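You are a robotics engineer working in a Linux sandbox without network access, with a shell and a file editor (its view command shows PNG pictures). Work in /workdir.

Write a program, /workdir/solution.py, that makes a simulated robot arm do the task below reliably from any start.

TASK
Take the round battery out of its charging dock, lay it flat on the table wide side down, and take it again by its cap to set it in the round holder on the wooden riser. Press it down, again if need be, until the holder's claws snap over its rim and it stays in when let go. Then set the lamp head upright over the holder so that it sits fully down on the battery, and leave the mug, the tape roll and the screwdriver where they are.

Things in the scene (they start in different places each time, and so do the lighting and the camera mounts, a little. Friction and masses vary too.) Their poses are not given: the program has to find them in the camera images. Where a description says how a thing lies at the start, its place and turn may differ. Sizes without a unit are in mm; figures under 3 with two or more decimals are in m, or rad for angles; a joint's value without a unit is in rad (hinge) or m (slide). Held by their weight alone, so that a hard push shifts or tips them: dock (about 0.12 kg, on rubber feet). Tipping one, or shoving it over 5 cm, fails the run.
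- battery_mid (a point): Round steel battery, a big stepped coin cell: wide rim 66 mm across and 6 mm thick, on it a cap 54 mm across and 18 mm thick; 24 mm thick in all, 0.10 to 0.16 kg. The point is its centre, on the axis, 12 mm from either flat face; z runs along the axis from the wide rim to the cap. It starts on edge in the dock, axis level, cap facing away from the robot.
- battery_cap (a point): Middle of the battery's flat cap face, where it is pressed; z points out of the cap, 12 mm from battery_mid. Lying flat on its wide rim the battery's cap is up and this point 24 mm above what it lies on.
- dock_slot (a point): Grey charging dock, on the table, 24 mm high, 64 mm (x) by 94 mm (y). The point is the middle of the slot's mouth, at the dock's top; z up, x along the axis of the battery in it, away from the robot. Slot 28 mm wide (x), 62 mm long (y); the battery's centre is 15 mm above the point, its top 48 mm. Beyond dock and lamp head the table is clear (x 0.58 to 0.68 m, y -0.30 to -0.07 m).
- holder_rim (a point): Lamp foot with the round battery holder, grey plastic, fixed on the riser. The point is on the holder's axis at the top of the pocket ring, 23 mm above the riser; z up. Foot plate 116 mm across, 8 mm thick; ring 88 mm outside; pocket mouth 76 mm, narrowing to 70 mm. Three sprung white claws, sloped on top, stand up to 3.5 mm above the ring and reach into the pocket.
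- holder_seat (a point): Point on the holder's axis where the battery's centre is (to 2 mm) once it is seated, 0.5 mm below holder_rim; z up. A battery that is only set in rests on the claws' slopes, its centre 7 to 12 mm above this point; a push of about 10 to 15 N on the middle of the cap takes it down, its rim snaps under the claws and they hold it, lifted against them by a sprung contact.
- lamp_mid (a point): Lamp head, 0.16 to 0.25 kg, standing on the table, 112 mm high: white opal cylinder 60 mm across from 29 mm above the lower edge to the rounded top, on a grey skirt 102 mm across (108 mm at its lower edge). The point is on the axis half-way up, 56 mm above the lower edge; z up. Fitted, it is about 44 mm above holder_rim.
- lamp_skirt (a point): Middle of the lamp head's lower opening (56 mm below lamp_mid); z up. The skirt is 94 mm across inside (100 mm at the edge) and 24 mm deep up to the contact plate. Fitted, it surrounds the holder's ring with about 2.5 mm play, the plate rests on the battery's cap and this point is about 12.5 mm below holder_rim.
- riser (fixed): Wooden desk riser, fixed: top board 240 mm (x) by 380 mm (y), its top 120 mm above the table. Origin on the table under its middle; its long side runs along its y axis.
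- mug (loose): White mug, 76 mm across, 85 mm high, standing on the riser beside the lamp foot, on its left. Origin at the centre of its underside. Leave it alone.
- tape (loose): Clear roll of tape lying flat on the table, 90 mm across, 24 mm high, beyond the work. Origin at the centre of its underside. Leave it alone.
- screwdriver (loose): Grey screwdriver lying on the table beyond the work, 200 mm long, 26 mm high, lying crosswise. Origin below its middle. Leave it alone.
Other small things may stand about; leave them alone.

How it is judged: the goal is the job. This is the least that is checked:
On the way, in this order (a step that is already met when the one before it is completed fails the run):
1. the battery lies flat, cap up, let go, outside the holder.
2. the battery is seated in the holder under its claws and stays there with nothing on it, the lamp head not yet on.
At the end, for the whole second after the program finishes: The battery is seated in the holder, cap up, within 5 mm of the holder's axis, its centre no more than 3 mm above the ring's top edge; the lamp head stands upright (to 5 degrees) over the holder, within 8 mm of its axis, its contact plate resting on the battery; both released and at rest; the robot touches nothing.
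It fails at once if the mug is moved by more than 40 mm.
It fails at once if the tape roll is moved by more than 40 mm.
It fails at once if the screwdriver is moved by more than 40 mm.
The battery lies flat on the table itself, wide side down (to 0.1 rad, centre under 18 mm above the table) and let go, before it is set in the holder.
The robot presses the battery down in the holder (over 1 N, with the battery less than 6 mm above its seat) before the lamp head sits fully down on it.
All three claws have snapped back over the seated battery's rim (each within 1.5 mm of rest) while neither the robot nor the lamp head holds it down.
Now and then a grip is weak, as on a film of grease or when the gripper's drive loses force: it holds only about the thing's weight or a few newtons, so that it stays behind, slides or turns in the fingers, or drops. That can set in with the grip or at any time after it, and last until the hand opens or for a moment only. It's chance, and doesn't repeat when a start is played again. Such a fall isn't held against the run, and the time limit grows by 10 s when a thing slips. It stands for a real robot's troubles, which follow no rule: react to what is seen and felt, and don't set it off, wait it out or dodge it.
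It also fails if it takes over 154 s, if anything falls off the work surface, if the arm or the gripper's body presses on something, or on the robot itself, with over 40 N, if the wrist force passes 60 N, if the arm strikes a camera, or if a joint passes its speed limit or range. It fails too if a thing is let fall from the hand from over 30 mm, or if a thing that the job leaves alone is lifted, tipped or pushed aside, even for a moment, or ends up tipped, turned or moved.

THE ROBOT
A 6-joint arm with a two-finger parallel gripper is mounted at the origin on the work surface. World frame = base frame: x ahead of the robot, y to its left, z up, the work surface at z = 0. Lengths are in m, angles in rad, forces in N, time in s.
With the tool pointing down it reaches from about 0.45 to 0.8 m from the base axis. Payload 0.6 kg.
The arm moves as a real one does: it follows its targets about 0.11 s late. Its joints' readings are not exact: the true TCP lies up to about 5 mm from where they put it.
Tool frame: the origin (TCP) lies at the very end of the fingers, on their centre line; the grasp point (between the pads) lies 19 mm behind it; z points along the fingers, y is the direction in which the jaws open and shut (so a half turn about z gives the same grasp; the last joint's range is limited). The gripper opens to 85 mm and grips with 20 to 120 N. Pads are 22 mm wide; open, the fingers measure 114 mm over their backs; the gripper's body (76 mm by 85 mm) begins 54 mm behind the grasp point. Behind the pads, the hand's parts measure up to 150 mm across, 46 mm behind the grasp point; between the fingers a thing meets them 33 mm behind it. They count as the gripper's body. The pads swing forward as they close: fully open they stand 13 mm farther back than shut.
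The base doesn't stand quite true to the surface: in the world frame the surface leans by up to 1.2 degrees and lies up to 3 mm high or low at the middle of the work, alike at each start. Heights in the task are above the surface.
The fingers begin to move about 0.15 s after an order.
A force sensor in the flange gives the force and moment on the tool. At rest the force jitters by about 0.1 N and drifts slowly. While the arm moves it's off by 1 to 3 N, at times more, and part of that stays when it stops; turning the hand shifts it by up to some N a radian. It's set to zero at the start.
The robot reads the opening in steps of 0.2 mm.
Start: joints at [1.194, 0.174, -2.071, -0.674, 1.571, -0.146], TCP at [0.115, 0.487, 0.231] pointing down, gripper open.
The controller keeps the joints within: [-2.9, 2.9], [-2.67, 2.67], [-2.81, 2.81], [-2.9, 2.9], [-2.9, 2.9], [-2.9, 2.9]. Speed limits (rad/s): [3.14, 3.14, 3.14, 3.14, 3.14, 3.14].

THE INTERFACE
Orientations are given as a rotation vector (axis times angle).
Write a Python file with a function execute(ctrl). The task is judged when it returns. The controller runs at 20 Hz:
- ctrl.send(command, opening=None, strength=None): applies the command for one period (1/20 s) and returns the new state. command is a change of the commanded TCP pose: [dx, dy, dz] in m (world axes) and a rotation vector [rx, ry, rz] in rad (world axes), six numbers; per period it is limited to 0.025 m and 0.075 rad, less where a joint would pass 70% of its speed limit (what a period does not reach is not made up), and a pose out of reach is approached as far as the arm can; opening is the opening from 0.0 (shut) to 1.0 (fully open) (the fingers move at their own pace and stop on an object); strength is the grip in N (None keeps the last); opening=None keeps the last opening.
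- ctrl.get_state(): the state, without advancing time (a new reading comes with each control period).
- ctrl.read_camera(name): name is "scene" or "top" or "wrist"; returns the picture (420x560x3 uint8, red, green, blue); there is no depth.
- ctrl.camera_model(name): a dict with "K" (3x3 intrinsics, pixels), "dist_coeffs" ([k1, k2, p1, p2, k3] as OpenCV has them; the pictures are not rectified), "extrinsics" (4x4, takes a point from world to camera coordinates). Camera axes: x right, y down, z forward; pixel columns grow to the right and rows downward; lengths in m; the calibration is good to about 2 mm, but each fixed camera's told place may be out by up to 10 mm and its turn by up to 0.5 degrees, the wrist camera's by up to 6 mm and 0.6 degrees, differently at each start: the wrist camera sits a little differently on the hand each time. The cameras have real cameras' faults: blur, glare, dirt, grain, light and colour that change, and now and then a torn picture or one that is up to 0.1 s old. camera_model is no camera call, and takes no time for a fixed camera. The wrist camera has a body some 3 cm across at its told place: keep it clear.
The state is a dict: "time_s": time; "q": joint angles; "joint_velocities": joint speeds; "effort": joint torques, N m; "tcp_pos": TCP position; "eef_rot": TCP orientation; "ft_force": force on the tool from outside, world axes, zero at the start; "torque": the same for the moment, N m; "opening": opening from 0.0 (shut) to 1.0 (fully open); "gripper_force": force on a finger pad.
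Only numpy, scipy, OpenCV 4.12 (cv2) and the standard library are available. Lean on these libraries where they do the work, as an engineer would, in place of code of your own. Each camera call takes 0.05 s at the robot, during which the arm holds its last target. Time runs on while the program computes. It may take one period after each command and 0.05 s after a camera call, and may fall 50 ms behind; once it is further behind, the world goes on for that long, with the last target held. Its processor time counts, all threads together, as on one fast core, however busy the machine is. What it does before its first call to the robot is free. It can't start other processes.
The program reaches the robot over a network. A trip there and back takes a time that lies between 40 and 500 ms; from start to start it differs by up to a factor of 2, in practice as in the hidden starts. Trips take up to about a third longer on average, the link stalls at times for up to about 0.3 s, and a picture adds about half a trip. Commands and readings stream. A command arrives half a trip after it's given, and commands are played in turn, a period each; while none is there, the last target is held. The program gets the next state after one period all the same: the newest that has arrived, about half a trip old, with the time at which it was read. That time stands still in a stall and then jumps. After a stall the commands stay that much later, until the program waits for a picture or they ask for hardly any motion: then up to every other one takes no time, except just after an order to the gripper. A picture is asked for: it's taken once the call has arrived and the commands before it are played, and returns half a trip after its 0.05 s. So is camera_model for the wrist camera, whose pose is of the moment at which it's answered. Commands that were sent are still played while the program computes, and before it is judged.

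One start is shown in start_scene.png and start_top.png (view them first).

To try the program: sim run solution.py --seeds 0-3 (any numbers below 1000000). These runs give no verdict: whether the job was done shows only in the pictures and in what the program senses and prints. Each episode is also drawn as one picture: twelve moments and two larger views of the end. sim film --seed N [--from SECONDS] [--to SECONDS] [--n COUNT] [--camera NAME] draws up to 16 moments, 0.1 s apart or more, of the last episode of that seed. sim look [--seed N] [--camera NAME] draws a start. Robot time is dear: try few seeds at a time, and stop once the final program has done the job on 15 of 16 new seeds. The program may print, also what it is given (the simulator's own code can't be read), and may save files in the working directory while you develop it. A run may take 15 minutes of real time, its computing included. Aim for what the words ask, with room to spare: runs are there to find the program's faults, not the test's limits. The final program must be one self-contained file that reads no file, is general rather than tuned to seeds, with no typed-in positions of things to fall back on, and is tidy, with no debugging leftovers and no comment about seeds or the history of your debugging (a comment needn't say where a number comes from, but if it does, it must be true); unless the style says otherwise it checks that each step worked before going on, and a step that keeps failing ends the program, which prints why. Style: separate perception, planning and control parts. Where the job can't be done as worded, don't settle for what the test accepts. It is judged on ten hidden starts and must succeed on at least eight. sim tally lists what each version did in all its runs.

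View /workdir/start_scene.png

View /workdir/start_top.png

```bash
cd /workdir; ls -la; sim --help; sim run --help; sim look --help; sim film --help; nproc; python3 -V
```

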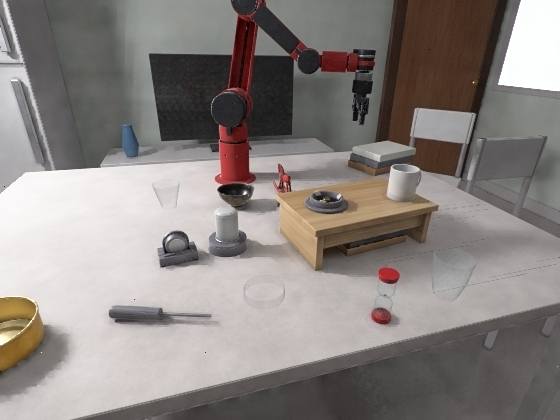

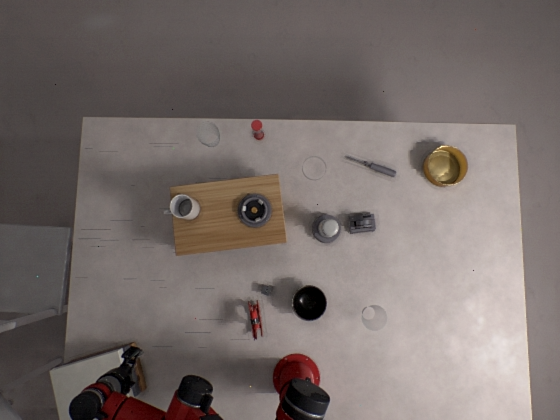

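```text
total 552
drwxr-xr-x  3 agent agent   4096 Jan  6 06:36 .
drwxr-xr-x 23 root  root    4096 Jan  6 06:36 ..
drwxr-xr-x  2 agent agent   4096 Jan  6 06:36 pics
-rw-r--r--  1 agent agent 283794 Jan  1  1970 start_scene.png
-rw-r--r--  1 agent agent 264286 Jan  1  1970 start_top.png
usage: sim [-h] {run,look,film,tally} ...

positional arguments:
  {run,look,film,tally}

options:
  -h, --help            show this help message and exit
usage: sim run [-h] [--seeds SEEDS] [--film] program

positional arguments:
  program

options:
  -h, --help     show this help message and exit
  --seeds SEEDS
  --film
usage: sim look [-h] [--seed SEED] [--camera CAMERA]

options:
  -h, --help       show this help message and exit
  --seed SEED
  --camera CAMERA
usage: sim film [-h] [--seed SEED] [--from START] [--to STOP] [--n N]
                [--camera CAMERA]

options:
  -h, --help       show this help message and exit
  --seed SEED
  --from START
  --to STOP
  --n N
  --camera CAMERA
4
Python 3.13.15
```

```bash
cd /workdir; ls pics; for s in 0 1 2 3 4 5; do sim look --seed $s --camera top; done; sim look --seed 0 --camera wrist; sim look --seed 1; ls pics; sim tally; python3 -c "import matplotlib, PIL"
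```

```text
picture: /workdir/pics/look_1.png
picture: /workdir/pics/look_2.png
picture: /workdir/pics/look_3.png
picture: /workdir/pics/look_4.png
picture: /workdir/pics/look_5.png
picture: /workdir/pics/look_6.png
picture: /workdir/pics/look_7.png
picture: /workdir/pics/look_8.png
look_1.png
look_2.png
look_3.png
look_4.png
look_5.png
look_6.png
look_7.png
look_8.png
no runs yet
Traceback (most recent call last):
  File "<string>", line 1, in <module>
    import matplotlib, PIL
ModuleNotFoundError: No module named 'matplotlib'
```

```bash
cd /workdir; python3 -c "
import cv2,numpy as np
im=[cv2.imread(f'pics/look_{i}.png') for i in range(1,9)]
print([i.shape for i in im])
cv2.imwrite('m.png',np.vstack([np.hstack(im[0:3]),np.hstack(im[3:6])]))
"
```

View /workdir/m.png

View /workdir/pics/look_7.png

View /workdir/pics/look_8.png

```text
[(420, 560, 3), (420, 560, 3), (420, 560, 3), (420, 560, 3), (420, 560, 3), (420, 560, 3), (420, 560, 3), (420, 560, 3)]
```

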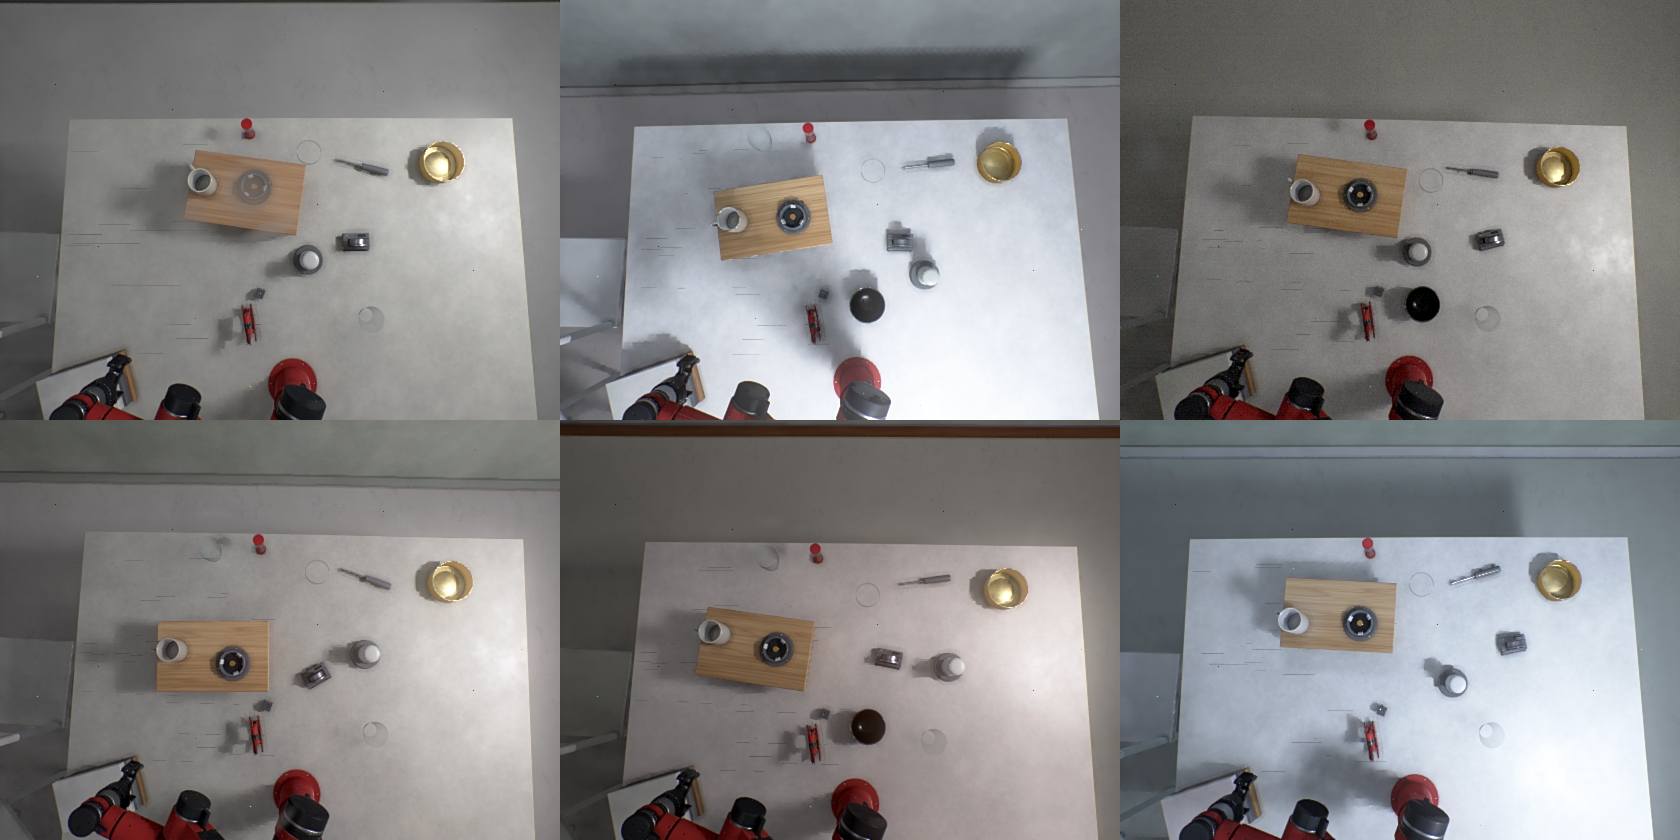

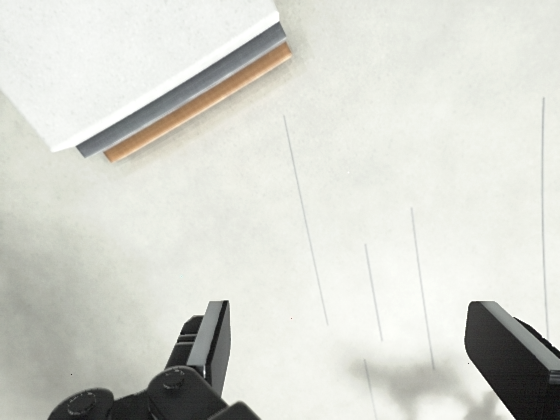

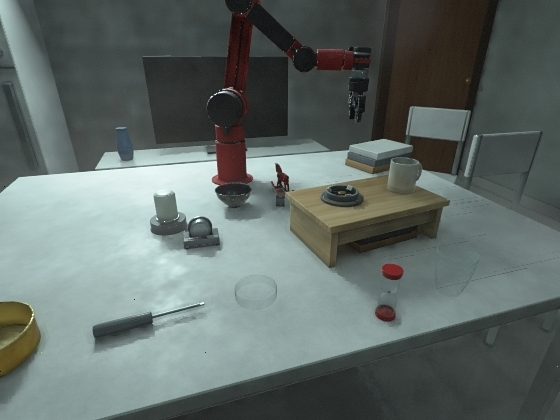

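```bash
cd /workdir; mkdir -p dev data; cat > dev/probe0.py <<'E'
import numpy as np, pickle, time
from scipy.spatial.transform import Rotation as Rot
def execute(ctrl):
    np.set_printoptions(precision=4,suppress=True,linewidth=150)
    s=ctrl.get_state(); print(s)
    D={}
    for n in ['top','scene','wrist']:
        im=ctrl.read_camera(n); m=ctrl.camera_model(n); D[n]=(im,m); print(n,m, ctrl.get_state()['time_s'])
        print(np.linalg.inv(m['extrinsics']))
    T=np.eye(4);T[:3,:3]=Rot.from_rotvec(s['eef_rot']).as_matrix();T[:3,3]=s['tcp_pos']
    print(T); print(np.linalg.inv(T)@np.linalg.inv(D['wrist'][1]['extrinsics']))
    pickle.dump(D,open('/workdir/data/p0_%d.pkl'%int(time.time()*1000),'wb'))
E
time sim run dev/probe0.py --seeds 0-1; ls data
```

```text
seed 0: ran (3.33 s)
  peaks (forces smoothed over 0.04 s; joint_speed as a share of its limit): {'wrist_N': 0.05, 'joint_speed': 0.0}
  printed:
    {'time_s': 0.0, 'q': array([ 1.1937,  0.1737, -2.08  , -0.6685,  1.5708, -0.1462]), 'joint_velocities': array([ 0.0013, -0.0008, -0.0015, -0.0007, -0.0009,  0.    ]), 'effort': array([ -0.0853, -24.4421,  15.6935,  -4.6589,  -0.0034,   0.004 ]), 'tcp_pos': array([0.113 , 0.482 , 0.2262]), 'eef_rot': array([ 2.4577,  1.9452, -0.0196]), 'ft_force': array([0., 0., 0.]), 'torque': array([-0.0001, -0.0012,  0.0007]), 'gripper_force': 0.0, 'opening': 1.000152224824356}
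    top {'K': array([[341.5038,   0.    , 284.6538],
           [  0.    , 341.0225, 210.1738],
           [  0.    ,   0.    ,   1.    ]]), 'dist_coeffs': array([-0.0514,  0.0587, -0.0005,  0.0008, -0.0193]), 'extrinsics': array([[-0.0102, -0.9999, -0.0061,  0.0311],
           [-0.9942,  0.0108, -0.1066,  0.6121],
           [ 0.1066,  0.005 , -0.9943,  1.1902],
           [ 0.    ,  0.    ,  0.    ,  1.    ]])} 0.3917
    [[-0.0102 -0.9942  0.1066  0.482 ]
     [-0.9999  0.0108  0.005   0.0186]
     [-0.0061 -0.1066 -0.9943  1.2488]
     [ 0.      0.      0.      1.    ]]
    scene {'K': array([[338.8263,   0.    , 286.7975],
           [  0.    , 338.3625, 213.6475],
           [  0.    ,   0.    ,   1.    ]]), 'dist_coeffs': array([0., 0., 0., 0., 0.]), 'extrinsics': array([[ 0.2745,  0.9615,  0.0138, -0.2   ],
           [ 0.4417, -0.1134, -0.89  , -0.1596],
           [-0.8541,  0.2504, -0.4558,  1.4215],
           [ 0.    ,  0.    ,  0.    ,  1.    ]])} 0.925
    [[ 0.2745  0.4417 -0.8541  1.3396]
     [ 0.9615 -0.1134  0.2504 -0.1817]
     [ 0.0138 -0.89   -0.4558  0.5087]
     [ 0.      0.      0.      1.    ]]
    wrist {'K': array([[388.4125,   0.    , 283.1575],
           [  0.    , 388.4125, 218.0137],
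           [  0.    ,   0.    ,   1.    ]]), 'dist_coeffs': array([0.1572, 0.    , 0.    , 0.    , 0.    ]), 'extrinsics': array([[ 0.9734, -0.2292, -0.0018,  0.0208],
           [-0.2171, -0.9245,  0.3133,  0.4299],
           [-0.0735, -0.3046, -0.9496,  0.5282],
           [ 0.    ,  0.    ,  0.    ,  1.    ]])} 1.8417
    [[ 0.9734 -0.2171 -0.0735  0.1119]
     [-0.2292 -0.9245 -0.3046  0.5631]
     [-0.0018  0.3133 -0.9496  0.3669]
     [ 0.      0.      0.      1.    ]]
    [[ 0.2296  0.9733 -0.0053  0.113 ]
     [ 0.9732 -0.2297 -0.0134  0.482 ]
     [-0.0142 -0.0021 -0.9999  0.2262]
     [ 0.      0.      0.      1.    ]]
    [[ 0.0005 -0.954  -0.2998  0.0767]
     [ 1.      0.0004  0.0004 -0.02  ]
     [-0.0003 -0.2998  0.954  -0.1418]
     [ 0.      0.      0.      1.    ]]
seed 1: ran (4.33 s)
  peaks (forces smoothed over 0.04 s; joint_speed as a share of its limit): {'wrist_N': 0.05, 'joint_speed': 0.0}
  printed:
    {'time_s': 0.0, 'q': array([ 1.1938,  0.1737, -2.08  , -0.6685,  1.5708, -0.1462]), 'joint_velocities': array([ 0.0005, -0.0002, -0.0013, -0.0002,  0.0013,  0.001 ]), 'effort': array([ -0.0831, -24.4553,  15.6985,  -4.6574,   0.0078,   0.0094]), 'tcp_pos': array([0.113 , 0.482 , 0.2262]), 'eef_rot': array([ 2.4577,  1.9452, -0.0196]), 'ft_force': array([0., 0., 0.]), 'torque': array([0.014 , 0.0094, 0.0053]), 'gripper_force': 0.0, 'opening': 1.000152224824356}
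    top {'K': array([[341.5038,   0.    , 284.6538],
           [  0.    , 341.0225, 210.1738],
           [  0.    ,   0.    ,   1.    ]]), 'dist_coeffs': array([-0.0514,  0.0587, -0.0005,  0.0008, -0.0193]), 'extrinsics': array([[-0.0203, -0.9997, -0.0124,  0.0552],
           [-0.9931,  0.0216, -0.115 ,  0.6007],
           [ 0.1153,  0.0099, -0.9933,  1.2059],
           [ 0.    ,  0.    ,  0.    ,  1.    ]])} 0.5667
    [[-0.0203 -0.9931  0.1153  0.4587]
     [-0.9997  0.0216  0.0099  0.0302]
     [-0.0124 -0.115  -0.9933  1.2675]
     [ 0.      0.      0.      1.    ]]
    scene {'K': array([[338.8263,   0.    , 286.7975],
           [  0.    , 338.3625, 213.6475],
           [  0.    ,   0.    ,   1.    ]]), 'dist_coeffs': array([0., 0., 0., 0., 0.]), 'extrinsics': array([[ 0.3052,  0.9522,  0.0153, -0.2232],
           [ 0.4073, -0.116 , -0.9059, -0.1474],
           [-0.8608,  0.2827, -0.4233,  1.4129],
           [ 0.    ,  0.    ,  0.    ,  1.    ]])} 1.3583
    [[ 0.3052  0.4073 -0.8608  1.3443]
     [ 0.9522 -0.116   0.2827 -0.2039]
     [ 0.0153 -0.9059 -0.4233  0.4679]
     [ 0.      0.      0.      1.    ]]
    wrist {'K': array([[388.4125,   0.    , 283.1575],
           [  0.    , 388.4125, 218.0137],
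           [  0.    ,   0.    ,   1.    ]]), 'dist_coeffs': array([0.1572, 0.    , 0.    , 0.    , 0.    ]), 'extrinsics': array([[ 0.9734, -0.2292, -0.0018,  0.0209],
           [-0.2171, -0.9245,  0.3133,  0.4299],
           [-0.0735, -0.3046, -0.9496,  0.5282],
           [ 0.    ,  0.    ,  0.    ,  1.    ]])} 2.7833
    [[ 0.9734 -0.2171 -0.0735  0.1119]
     [-0.2292 -0.9245 -0.3046  0.5631]
     [-0.0018  0.3133 -0.9496  0.3669]
     [ 0.      0.      0.      1.    ]]
    [[ 0.2296  0.9733 -0.0053  0.113 ]
     [ 0.9732 -0.2297 -0.0134  0.482 ]
     [-0.0143 -0.0021 -0.9999  0.2262]
     [ 0.      0.      0.      1.    ]]
    [[ 0.0005 -0.954  -0.2998  0.0767]
     [ 1.      0.0004  0.0004 -0.02  ]
     [-0.0003 -0.2998  0.954  -0.1418]
     [ 0.      0.      0.      1.    ]]
2 run
p0_1799217467749.pkl
p0_1799217468850.pkl

real	0m5.549s
user	0m0.026s
sys	0m0.004s
```

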